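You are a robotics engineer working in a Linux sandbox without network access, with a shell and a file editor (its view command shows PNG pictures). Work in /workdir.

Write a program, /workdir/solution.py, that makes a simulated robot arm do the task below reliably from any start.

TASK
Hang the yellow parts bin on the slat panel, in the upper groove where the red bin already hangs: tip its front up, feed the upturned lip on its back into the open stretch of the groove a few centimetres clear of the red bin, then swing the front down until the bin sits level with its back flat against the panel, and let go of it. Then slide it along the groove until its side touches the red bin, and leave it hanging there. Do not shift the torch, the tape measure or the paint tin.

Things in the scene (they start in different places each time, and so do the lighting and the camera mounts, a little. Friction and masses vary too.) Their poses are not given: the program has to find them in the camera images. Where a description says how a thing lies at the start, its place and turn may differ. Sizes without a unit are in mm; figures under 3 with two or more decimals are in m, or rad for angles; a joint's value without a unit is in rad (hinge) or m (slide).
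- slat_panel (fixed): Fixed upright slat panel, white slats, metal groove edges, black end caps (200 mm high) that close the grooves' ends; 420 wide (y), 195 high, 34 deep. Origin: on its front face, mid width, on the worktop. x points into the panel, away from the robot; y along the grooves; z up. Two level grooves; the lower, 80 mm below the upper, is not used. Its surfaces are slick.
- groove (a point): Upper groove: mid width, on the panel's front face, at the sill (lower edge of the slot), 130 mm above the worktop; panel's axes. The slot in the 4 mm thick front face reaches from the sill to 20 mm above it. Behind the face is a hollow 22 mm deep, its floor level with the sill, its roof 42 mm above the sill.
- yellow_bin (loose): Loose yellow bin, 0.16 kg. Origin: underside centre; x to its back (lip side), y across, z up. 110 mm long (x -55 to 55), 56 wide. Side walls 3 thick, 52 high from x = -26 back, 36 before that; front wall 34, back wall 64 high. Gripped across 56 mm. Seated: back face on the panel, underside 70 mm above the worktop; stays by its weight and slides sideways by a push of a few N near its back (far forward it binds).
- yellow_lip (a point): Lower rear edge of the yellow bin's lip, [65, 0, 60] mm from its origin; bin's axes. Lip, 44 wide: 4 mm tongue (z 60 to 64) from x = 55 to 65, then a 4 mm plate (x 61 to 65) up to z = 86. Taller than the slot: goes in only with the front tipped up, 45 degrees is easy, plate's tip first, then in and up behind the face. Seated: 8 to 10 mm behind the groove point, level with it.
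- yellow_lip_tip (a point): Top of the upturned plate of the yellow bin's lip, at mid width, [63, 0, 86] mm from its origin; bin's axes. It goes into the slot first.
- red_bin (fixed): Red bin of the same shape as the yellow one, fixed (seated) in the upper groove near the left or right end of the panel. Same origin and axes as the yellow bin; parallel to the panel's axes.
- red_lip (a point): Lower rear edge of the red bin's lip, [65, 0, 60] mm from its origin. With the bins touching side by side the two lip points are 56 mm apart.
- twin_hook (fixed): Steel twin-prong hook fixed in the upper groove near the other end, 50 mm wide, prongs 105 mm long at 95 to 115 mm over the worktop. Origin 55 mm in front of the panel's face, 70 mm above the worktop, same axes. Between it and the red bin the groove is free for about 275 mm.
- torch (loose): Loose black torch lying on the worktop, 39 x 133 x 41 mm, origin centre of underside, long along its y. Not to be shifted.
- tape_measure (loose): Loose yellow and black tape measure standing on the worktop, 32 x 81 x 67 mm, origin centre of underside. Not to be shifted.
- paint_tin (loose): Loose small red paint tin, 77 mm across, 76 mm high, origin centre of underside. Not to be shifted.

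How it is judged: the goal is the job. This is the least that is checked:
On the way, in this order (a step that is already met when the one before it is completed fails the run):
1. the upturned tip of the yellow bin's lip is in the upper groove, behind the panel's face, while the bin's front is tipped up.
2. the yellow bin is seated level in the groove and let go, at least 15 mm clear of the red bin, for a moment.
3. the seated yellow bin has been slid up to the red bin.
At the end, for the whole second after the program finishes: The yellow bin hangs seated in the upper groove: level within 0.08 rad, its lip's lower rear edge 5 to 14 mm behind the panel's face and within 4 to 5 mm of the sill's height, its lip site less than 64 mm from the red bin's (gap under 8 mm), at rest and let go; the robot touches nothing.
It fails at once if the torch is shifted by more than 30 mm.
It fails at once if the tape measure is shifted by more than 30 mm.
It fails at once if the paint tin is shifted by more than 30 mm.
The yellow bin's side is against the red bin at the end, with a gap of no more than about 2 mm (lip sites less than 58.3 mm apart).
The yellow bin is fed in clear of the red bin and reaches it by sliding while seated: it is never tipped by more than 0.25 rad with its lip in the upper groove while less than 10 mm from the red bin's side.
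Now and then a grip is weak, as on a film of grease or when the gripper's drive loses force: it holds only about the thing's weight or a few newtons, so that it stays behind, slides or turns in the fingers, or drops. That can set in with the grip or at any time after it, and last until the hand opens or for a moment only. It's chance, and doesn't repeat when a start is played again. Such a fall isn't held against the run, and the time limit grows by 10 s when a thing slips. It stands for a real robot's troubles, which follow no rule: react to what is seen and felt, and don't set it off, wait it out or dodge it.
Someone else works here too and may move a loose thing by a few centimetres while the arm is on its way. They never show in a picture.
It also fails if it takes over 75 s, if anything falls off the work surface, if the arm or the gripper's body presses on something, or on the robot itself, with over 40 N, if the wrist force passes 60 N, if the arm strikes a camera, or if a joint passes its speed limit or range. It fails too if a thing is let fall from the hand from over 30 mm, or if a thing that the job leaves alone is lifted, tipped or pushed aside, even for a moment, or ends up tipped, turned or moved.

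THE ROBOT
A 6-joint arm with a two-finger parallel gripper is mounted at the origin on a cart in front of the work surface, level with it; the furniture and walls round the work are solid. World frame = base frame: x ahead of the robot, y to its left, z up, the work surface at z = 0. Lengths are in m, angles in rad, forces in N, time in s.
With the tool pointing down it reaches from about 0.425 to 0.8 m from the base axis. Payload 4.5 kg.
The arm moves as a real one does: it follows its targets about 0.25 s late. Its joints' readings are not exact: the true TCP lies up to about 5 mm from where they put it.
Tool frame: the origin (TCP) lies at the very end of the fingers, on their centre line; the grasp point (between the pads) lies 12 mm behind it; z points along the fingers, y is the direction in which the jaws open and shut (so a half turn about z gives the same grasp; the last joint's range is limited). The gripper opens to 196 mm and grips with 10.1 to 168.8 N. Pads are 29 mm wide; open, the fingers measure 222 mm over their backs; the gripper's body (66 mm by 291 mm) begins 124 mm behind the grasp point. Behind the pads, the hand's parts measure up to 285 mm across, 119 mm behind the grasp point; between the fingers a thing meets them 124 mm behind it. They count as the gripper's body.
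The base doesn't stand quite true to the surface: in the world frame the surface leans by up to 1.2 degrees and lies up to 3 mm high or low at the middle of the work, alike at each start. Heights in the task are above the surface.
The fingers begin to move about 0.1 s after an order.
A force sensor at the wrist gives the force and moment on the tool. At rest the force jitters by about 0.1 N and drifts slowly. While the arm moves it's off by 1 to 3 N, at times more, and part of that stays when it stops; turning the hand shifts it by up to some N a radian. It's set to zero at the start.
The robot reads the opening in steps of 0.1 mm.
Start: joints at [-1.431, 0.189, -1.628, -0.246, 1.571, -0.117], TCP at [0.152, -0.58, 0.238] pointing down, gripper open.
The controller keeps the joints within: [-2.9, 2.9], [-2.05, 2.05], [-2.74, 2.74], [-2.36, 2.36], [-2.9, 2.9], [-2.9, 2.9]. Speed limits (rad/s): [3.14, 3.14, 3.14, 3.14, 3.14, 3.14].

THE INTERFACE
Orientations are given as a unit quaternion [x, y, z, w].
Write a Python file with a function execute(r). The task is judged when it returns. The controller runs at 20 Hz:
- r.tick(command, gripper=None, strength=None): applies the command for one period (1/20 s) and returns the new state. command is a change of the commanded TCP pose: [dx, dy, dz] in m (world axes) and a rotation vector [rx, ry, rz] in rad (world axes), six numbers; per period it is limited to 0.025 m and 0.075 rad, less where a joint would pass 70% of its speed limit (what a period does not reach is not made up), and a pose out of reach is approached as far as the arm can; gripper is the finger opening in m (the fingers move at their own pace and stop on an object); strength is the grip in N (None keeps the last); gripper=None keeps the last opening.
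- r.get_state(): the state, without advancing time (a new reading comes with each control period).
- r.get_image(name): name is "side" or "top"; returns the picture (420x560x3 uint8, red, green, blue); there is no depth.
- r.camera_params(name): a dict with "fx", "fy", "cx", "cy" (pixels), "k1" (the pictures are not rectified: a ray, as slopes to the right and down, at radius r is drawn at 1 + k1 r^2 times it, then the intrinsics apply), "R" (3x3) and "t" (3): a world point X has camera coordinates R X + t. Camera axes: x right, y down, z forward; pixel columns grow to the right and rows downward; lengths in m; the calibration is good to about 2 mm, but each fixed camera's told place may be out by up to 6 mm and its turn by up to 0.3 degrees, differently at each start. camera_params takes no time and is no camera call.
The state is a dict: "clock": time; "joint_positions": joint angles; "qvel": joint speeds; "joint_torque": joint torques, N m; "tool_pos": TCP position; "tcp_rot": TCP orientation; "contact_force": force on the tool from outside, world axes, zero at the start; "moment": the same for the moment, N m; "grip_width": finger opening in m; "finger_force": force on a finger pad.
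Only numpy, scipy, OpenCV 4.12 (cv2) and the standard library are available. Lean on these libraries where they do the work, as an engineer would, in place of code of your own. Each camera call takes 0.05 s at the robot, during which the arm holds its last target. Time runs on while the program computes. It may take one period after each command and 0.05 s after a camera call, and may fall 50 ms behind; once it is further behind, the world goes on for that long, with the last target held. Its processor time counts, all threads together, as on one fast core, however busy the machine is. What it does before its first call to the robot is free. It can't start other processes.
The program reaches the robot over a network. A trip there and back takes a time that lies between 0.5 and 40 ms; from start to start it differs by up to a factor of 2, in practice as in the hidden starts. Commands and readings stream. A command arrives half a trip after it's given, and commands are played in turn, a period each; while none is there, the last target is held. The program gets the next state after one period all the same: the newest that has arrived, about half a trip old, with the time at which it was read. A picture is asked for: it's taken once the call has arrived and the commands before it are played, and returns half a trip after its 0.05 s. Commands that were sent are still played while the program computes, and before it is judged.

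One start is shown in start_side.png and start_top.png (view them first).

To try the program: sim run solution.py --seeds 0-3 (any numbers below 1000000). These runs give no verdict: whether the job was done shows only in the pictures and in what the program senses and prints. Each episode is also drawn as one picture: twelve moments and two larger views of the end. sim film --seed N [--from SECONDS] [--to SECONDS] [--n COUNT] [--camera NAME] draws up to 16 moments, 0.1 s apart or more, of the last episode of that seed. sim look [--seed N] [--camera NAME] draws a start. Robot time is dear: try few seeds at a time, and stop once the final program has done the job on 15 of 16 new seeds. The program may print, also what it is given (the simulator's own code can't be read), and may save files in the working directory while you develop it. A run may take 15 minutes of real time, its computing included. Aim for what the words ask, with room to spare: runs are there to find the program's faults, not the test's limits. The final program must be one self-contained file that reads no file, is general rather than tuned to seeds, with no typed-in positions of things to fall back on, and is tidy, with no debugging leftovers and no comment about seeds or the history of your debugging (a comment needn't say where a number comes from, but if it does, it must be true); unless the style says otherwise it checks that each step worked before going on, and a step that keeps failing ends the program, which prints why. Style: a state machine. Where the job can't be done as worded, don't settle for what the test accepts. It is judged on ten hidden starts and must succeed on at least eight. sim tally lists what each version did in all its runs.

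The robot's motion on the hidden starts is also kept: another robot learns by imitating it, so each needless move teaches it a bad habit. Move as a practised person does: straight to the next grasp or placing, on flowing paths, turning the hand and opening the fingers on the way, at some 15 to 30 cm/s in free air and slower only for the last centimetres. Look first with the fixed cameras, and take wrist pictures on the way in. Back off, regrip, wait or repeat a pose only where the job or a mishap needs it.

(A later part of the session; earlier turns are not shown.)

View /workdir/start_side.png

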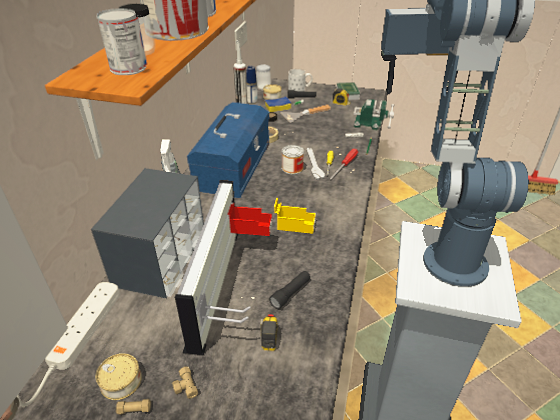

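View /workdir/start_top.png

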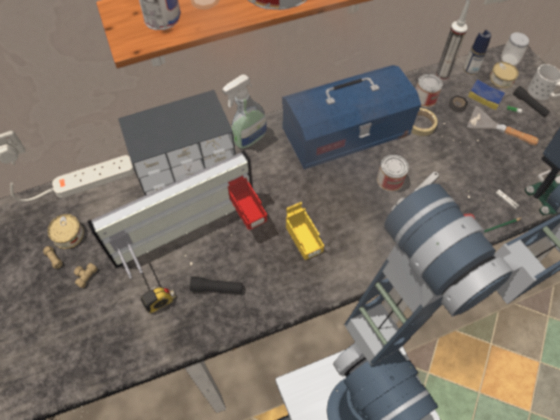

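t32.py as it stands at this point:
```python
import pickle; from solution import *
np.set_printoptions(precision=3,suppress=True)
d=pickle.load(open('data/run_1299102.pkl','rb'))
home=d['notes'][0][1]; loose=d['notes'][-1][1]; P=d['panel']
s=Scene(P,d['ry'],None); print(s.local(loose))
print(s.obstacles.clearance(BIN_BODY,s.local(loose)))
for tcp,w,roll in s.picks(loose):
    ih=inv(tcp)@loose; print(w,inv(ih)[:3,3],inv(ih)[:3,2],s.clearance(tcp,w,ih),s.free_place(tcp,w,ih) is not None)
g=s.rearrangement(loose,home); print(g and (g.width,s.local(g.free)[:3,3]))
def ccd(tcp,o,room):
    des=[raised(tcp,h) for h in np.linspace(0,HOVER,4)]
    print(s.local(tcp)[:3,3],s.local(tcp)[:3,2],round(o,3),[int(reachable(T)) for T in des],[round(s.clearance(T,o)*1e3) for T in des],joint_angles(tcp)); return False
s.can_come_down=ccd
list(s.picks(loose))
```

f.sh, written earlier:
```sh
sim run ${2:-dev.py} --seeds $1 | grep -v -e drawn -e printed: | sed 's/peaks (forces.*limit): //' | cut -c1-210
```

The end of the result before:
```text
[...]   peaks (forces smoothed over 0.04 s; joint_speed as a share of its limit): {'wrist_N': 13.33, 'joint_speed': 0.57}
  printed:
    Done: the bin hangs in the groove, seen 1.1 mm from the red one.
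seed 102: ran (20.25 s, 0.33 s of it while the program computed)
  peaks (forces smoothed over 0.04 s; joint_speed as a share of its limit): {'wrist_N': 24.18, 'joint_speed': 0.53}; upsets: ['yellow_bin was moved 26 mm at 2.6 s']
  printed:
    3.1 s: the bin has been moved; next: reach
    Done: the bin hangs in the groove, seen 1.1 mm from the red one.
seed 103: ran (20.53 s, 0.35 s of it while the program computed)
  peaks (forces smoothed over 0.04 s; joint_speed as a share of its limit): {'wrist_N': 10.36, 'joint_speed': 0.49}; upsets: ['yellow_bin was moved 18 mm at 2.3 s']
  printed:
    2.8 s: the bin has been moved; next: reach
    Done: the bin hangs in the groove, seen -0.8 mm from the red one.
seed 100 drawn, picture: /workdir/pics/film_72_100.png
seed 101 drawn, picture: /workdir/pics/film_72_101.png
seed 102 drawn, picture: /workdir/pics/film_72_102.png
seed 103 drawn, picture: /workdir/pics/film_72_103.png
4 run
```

```bash
cd /workdir; python3 t32.py | grep 0.138
```

View /workdir/pics/film_72_102.png

```text
[-0.061  0.018  0.021] [-0.191 -0.083 -0.978] 0.138 [1, 1, 1, 1] [-31, -18, -5, -1] [ 0.312  0.532 -1.801 -0.561  1.557 -0.019]
[-0.061  0.018  0.021] [-0.191 -0.083 -0.978] 0.138 [0, 0, 0, 0] [-31, -18, -5, -1] [ 0.312  0.532 -1.801 -0.561  1.557  3.122]
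[-0.059  0.019  0.021] [ 0. -0. -1.] 0.138 [1, 1, 1, 1] [-20, -11, 12, 12] [ 0.309  0.497 -2.074 -1.009  1.562 -0.024]
[-0.059  0.019  0.021] [-0.  0. -1.] 0.138 [0, 0, 0, 0] [-20, -11, 12, 12] [ 0.309  0.497 -2.074 -1.009  1.562  3.117]
[-0.056  0.02   0.021] [ 0.237  0.103 -0.966] 0.138 [1, 1, 1, 1] [0, -1, 10, 10] [ 0.305  0.624 -2.335 -1.658  1.569 -0.03 ]
[-0.056  0.02   0.021] [ 0.237  0.103 -0.966] 0.138 [0, 0, 0, 0] [0, -1, 10, 10] [ 0.305  0.624 -2.335 -1.658  1.569  3.112]
[-0.062  0.017  0.021] [-0.237 -0.103 -0.966] 0.138 [1, 1, 1, 1] [-32, -20, -10, -3] [ 0.312  0.554 -1.726 -0.456  1.557 -0.018]
[-0.062  0.017  0.021] [-0.237 -0.103 -0.966] 0.138 [0, 0, 0, 0] [-32, -20, -10, -3] [ 0.312  0.554 -1.726 -0.456  1.557  3.123]
[-0.053  0.021  0.022] [ 0.459  0.199 -0.866] 0.138 [0, 1, 1, 1] [1, 9, 9, 8] [ 0.299  0.968 -2.448 -2.377  1.58  -0.034]
[-0.053  0.021  0.022] [ 0.459  0.199 -0.866] 0.138 [0, 0, 0, 0] [1, 9, 9, 8] [ 0.299  0.968 -2.448 -2.377  1.58   3.108]
```

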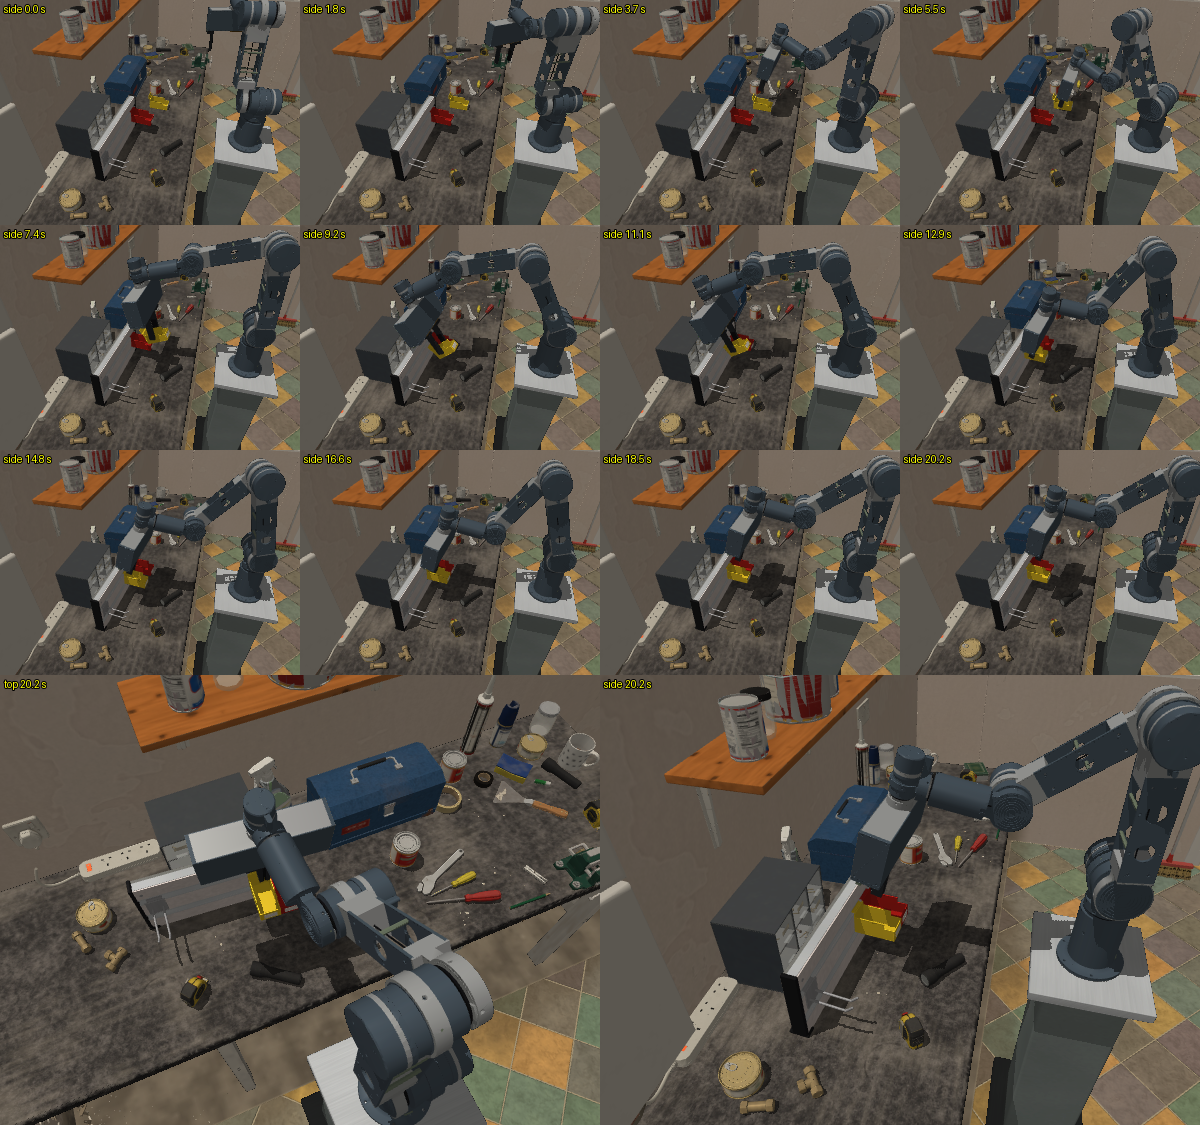

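```bash
cd /workdir; md5sum solution.py; sh f.sh 104-109 solution.py
```

```text
ce7a87e7d1e90d076cfec3675a5b23bb  solution.py
seed 104: ran (20.59 s, 0.34 s of it while the program computed)
  {'wrist_N': 16.39, 'joint_speed': 0.53}
    Done: the bin hangs in the groove, seen -0.2 mm from the red one.
seed 105: ran (20.22 s, 0.3 s of it while the program computed)
  {'wrist_N': 7.85, 'joint_speed': 0.49}; upsets: ['yellow_bin was moved 29 mm at 2.9 s']
    3.2 s: the bin has been moved; next: reach
    Done: the bin hangs in the groove, seen 0.4 mm from the red one.
seed 106: ran (20.65 s, 0.52 s of it while the program computed)
  {'wrist_N': 9.48, 'joint_speed': 0.5}
    Done: the bin hangs in the groove, seen 0.4 mm from the red one.
seed 107: ran (19.42 s, 0.27 s of it while the program computed)
  {'wrist_N': 15.49, 'joint_speed': 0.57}
    Done: the bin hangs in the groove, seen -0.3 mm from the red one.
seed 108: ran (20.03 s, 0.48 s of it while the program computed)
  {'wrist_N': 19.41, 'joint_speed': 0.57}; upsets: ['yellow_bin was moved 27 mm at 2.4 s']
    2.9 s: the bin has been moved; next: reach
    Done: the bin hangs in the groove, seen 1.2 mm from the red one.
seed 109: ran (21.12 s, 0.27 s of it while the program computed)
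  {'wrist_N': 11.29, 'joint_speed': 0.48}
    Done: the bin hangs in the groove, seen 0.7 mm from the red one.
6 run
```

```bash
cd /workdir; sh f.sh 110-115 solution.py; sim tally | tail -3; python3 - <<'E'
import cv2,glob,numpy as np
t=[]
for s in range(100,116):
    im=cv2.imread(sorted(glob.glob(f'/workdir/pics/film_*_{s}.png'))[-1]); c=im[675:,600:][140:390,140:400].copy()
    c=cv2.resize(c,None,fx=1.4,fy=1.4,interpolation=cv2.INTER_CUBIC); cv2.putText(c,str(s),(4,18),0,.6,(255,255,255),2); t.append(c)
cv2.imwrite('/workdir/pics/a.png',np.vstack([np.hstack(t[i:i+4]) for i in range(0,16,4)]))
E
```

View /workdir/pics/a.png

```text
seed 110: ran (28.21 s, 1.08 s of it while the program computed)
  {'wrist_N': 12.06, 'joint_speed': 0.55}
    9.3 s: the bin slipped out of the fingers; next: find
    Done: the bin hangs in the groove, seen 0.9 mm from the red one.
seed 111: ran (3.64 s, 1.56 s of it while the program computed)
  {'wrist_N': 0.05, 'joint_speed': 0.0}
    0.1 s: the panel and the bins were not made out; next: look
    0.5 s: the panel and the bins were not made out; next: look
    0.9 s: the panel and the bins were not made out; next: look
    1.3 s: the panel and the bins were not made out; next: look
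    1.7 s: the panel and the bins were not made out; next: look
    2.1 s: the panel and the bins were not made out; next: look
    Stopped: 'look' keeps failing, last because the panel and the bins were not made out.
seed 112: ran (20.4 s, 0.24 s of it while the program computed)
  {'wrist_N': 13.07, 'joint_speed': 0.58}
    Done: the bin hangs in the groove, seen 1.1 mm from the red one.
seed 113: ran (20.08 s, 0.23 s of it while the program computed)
  {'wrist_N': 15.43, 'joint_speed': 0.4}
    Done: the bin hangs in the groove, seen 0.5 mm from the red one.
seed 114: ran (20.51 s, 0.24 s of it while the program computed)
  {'wrist_N': 13.13, 'joint_speed': 0.49}
    Done: the bin hangs in the groove, seen 0.8 mm from the red one.
seed 115: ran (19.36 s, 0.29 s of it while the program computed)
  {'wrist_N': 16.8, 'joint_speed': 0.57}
    Done: the bin hangs in the groove, seen 0.9 mm from the red one.
6 run
version 13, dev_inj.py: 1 runs, on seeds 5; peak wrist force 17 N, highest fall 27 mm, largest shift of a thing to be left alone 110 mm
version 14, dev_inj.py: 1 runs, on seeds 5; peak wrist force 3 N, highest fall 9 mm, largest shift of a thing to be left alone 18 mm
version 15, solution.py as it stands: 16 runs, on seeds 100-115; peak wrist force 24 N, highest fall 24 mm, largest shift of a thing to be left alone 1 mm
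Traceback (most recent call last):
  File "<stdin>", line 4, in <module>
IndexError: list index out of range
```

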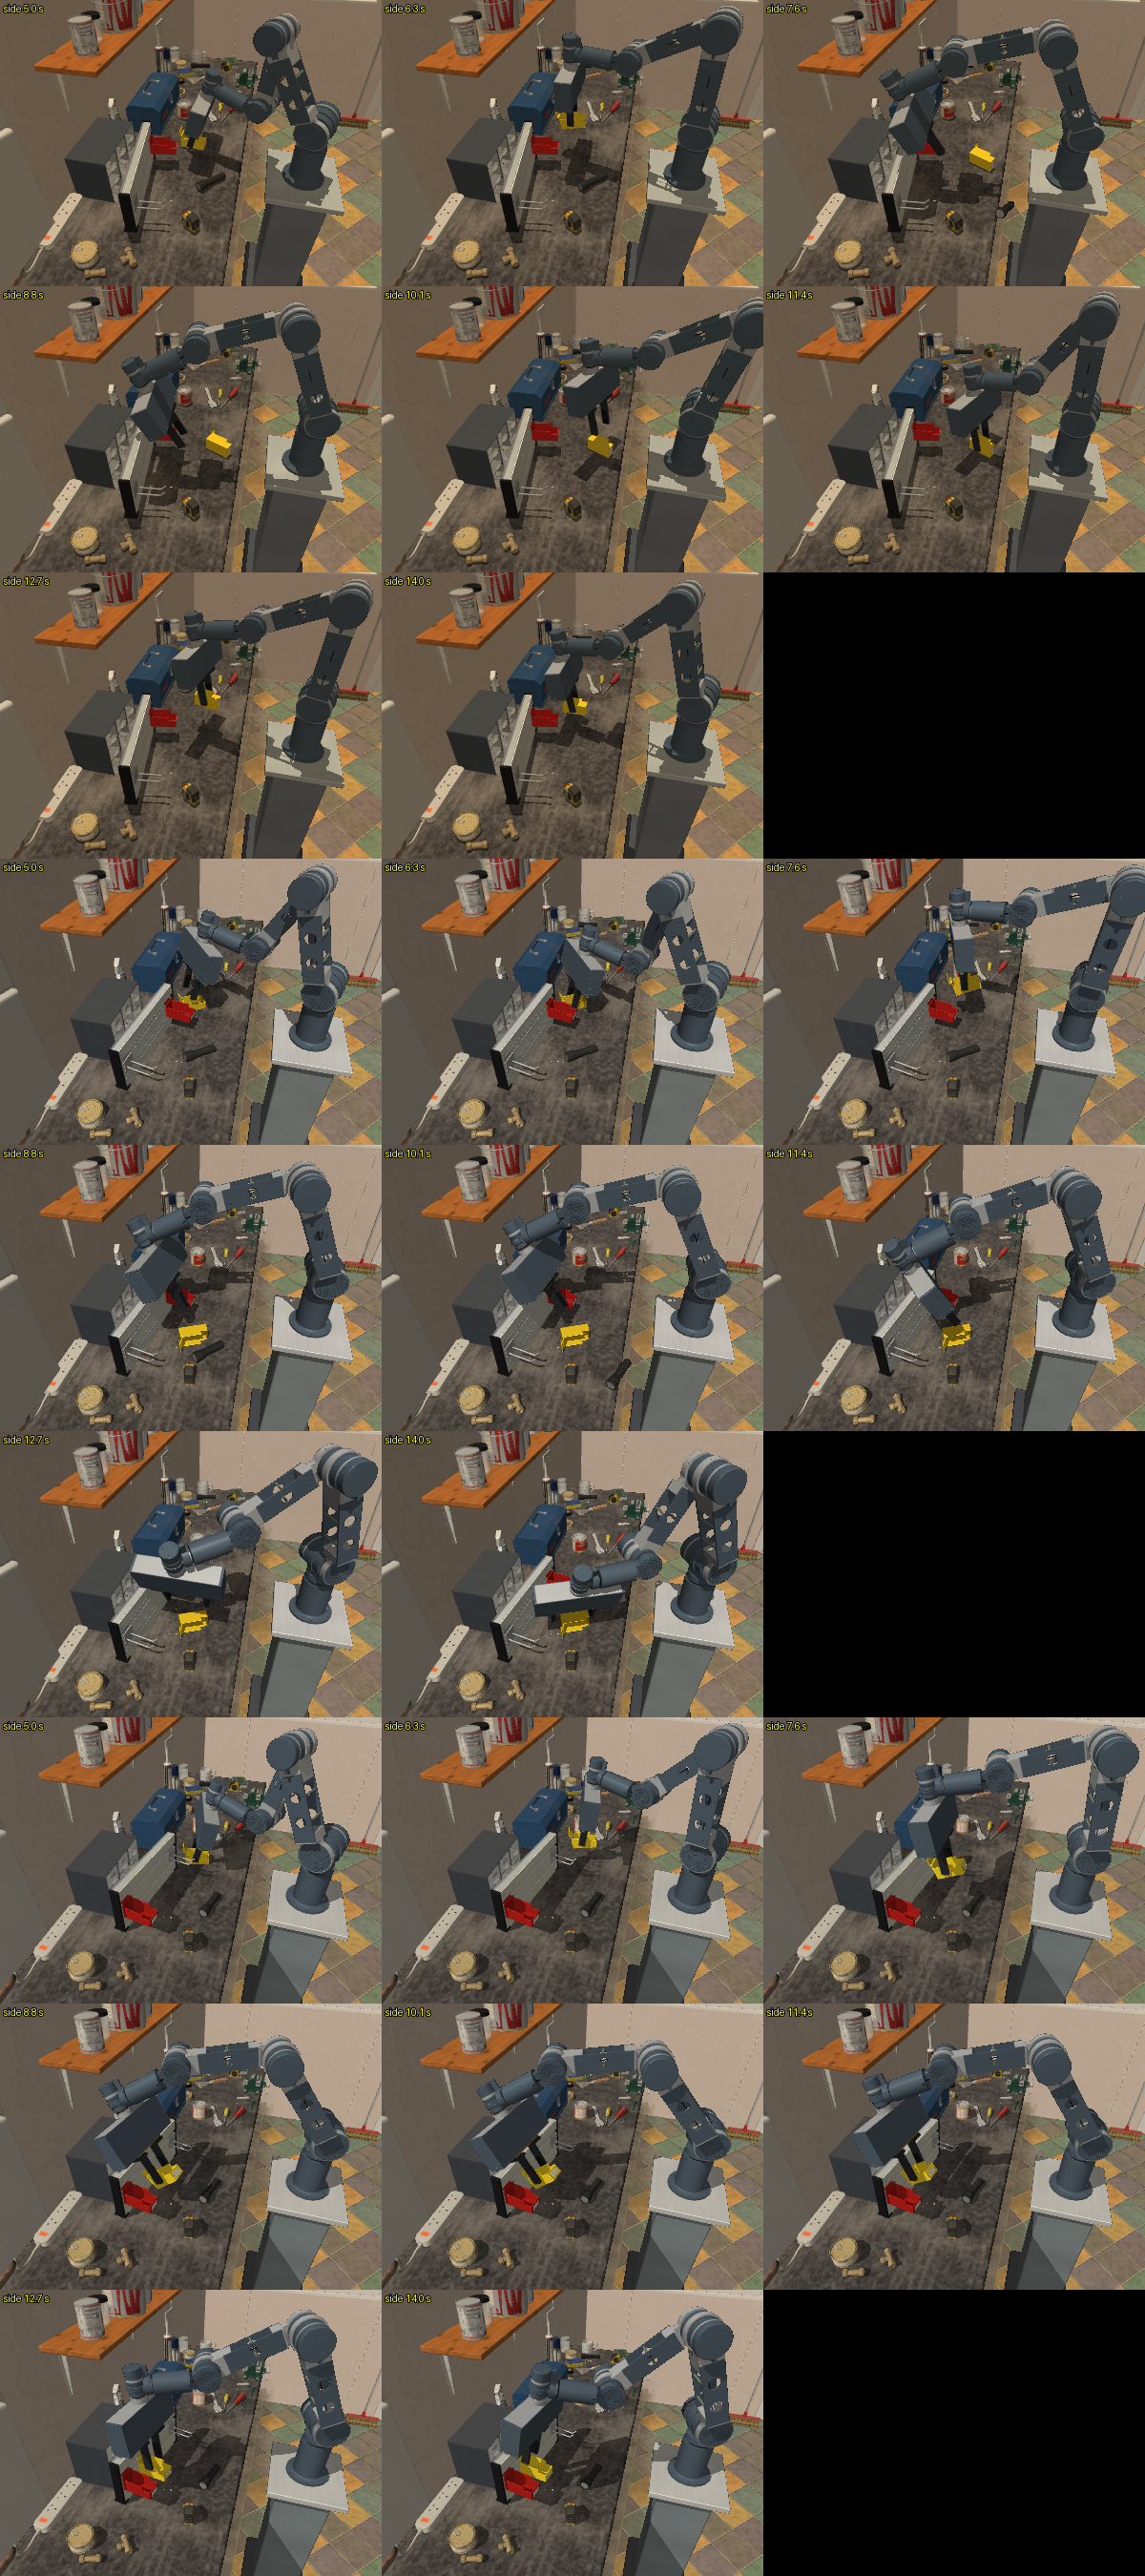

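```bash
cd /workdir; ls pics | grep -E '_1[01][0-9]\.png' | tr '\n' ' '; sim look --seed 111 --camera top; sim look --seed 111 --camera side; sim film --seed 110 --from 5 --to 16 --n 12
```

```text
film_72_100.png film_72_101.png film_72_102.png film_72_103.png film_78_104.png film_78_105.png film_78_106.png film_78_107.png film_78_108.png film_78_109.png film_84_110.png film_84_112.png film_84_113.png film_84_114.png film_84_115.png picture: /workdir/pics/look_4.png
picture: /workdir/pics/look_5.png
picture: /workdir/pics/part_9_110.png
```

```bash
cd /workdir; python3 - <<'E'
import cv2,glob,numpy as np
t=[]
for s in range(100,116):
    f=sorted(glob.glob(f'/workdir/pics/film_*_{s}.png'))
    if not f: t.append(np.zeros_like(t[0])); continue
    im=cv2.imread(f[-1]); c=im[675:,600:][150:370,140:400].copy()
    c=cv2.resize(c,None,fx=1.4,fy=1.4,interpolation=cv2.INTER_CUBIC); cv2.putText(c,str(s),(4,18),0,.6,(255,255,255),2); t.append(c)
cv2.imwrite('/workdir/pics/ends.png',np.vstack([np.hstack(t[i:i+4]) for i in range(0,16,4)]))
cv2.imwrite('/workdir/pics/s111.png',cv2.resize(np.hstack([cv2.imread('pics/look_4.png'),cv2.imread('pics/look_5.png')]),None,fx=1.5,fy=1.5))
E
```

View /workdir/pics/ends.png

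View /workdir/pics/s111.png

View /workdir/pics/part_9_110.png

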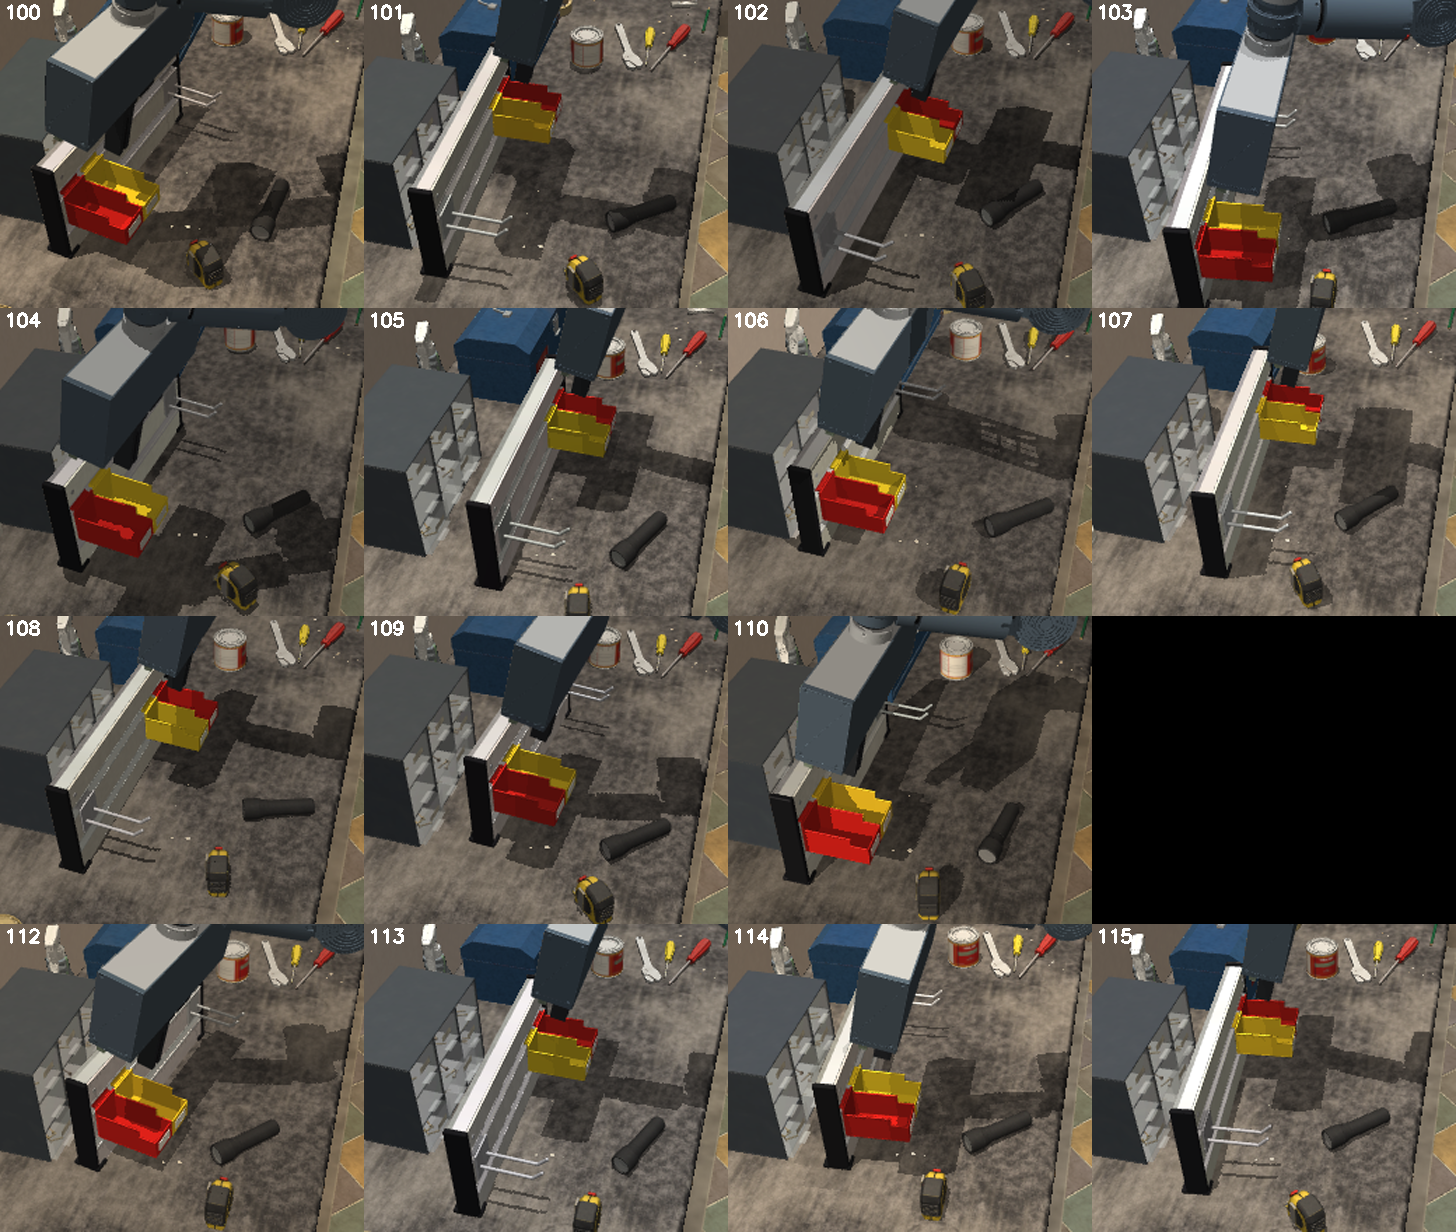

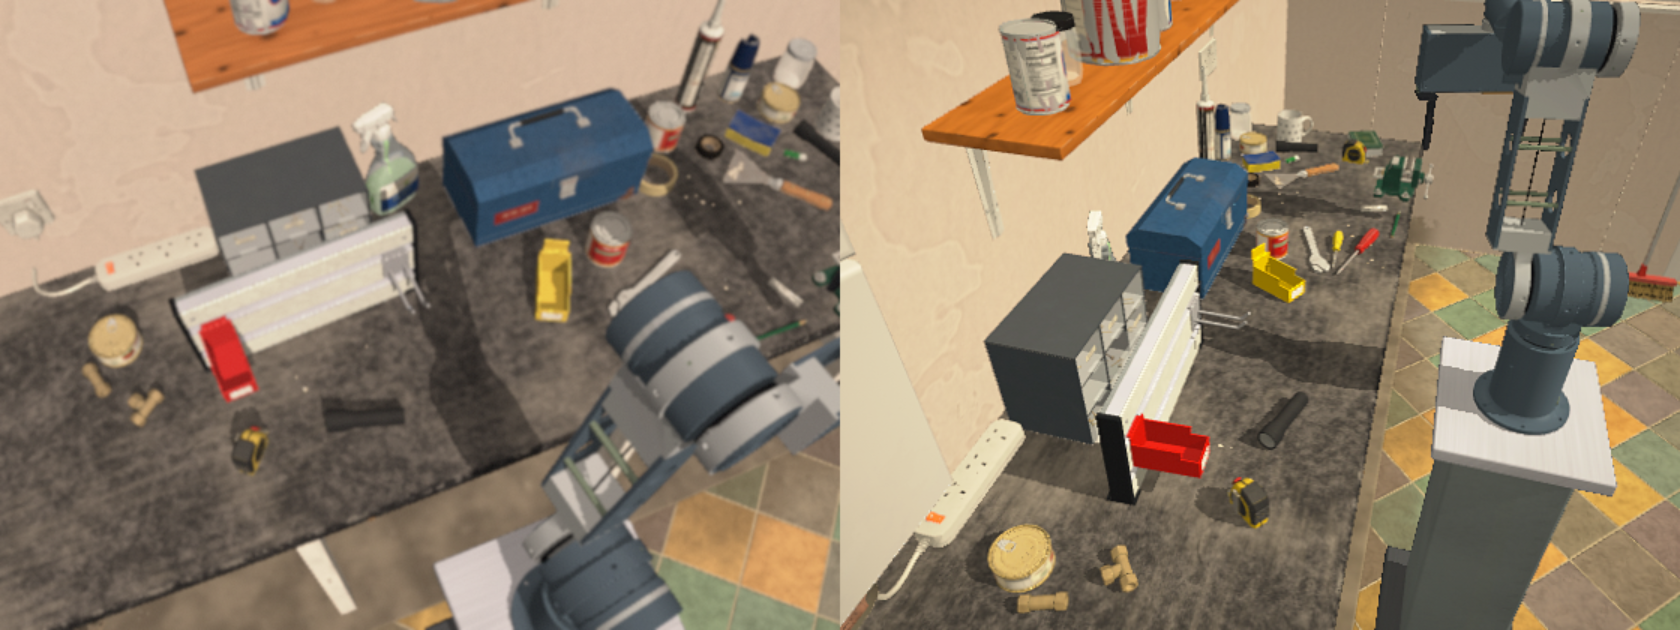

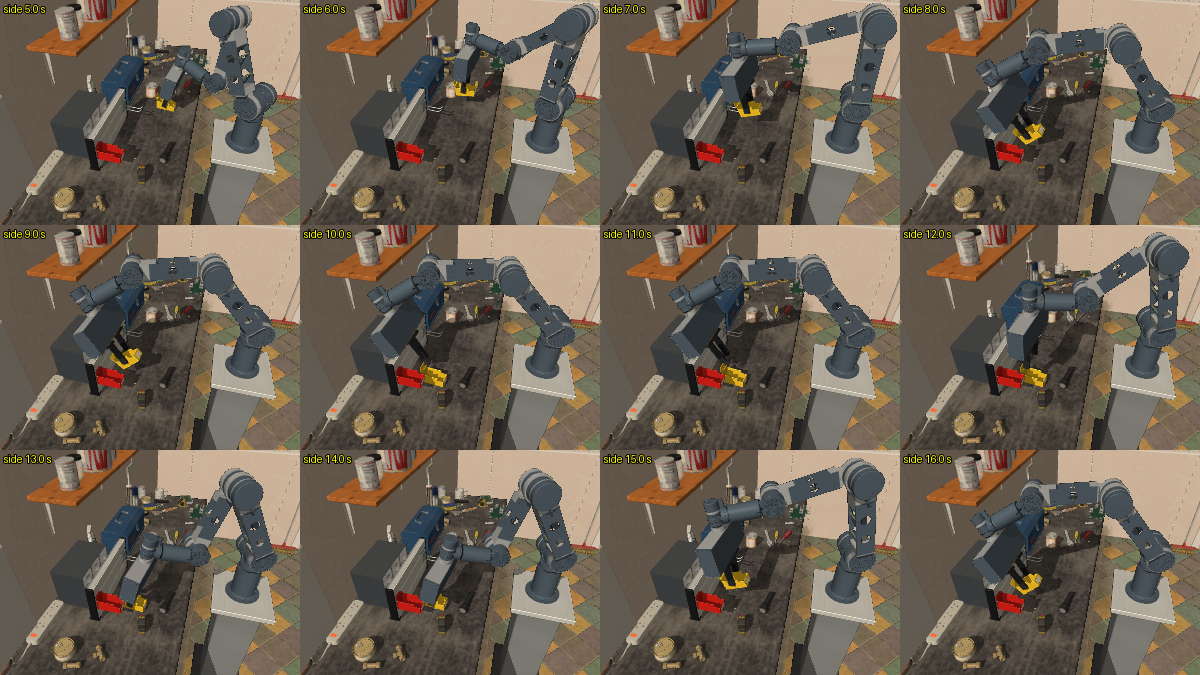

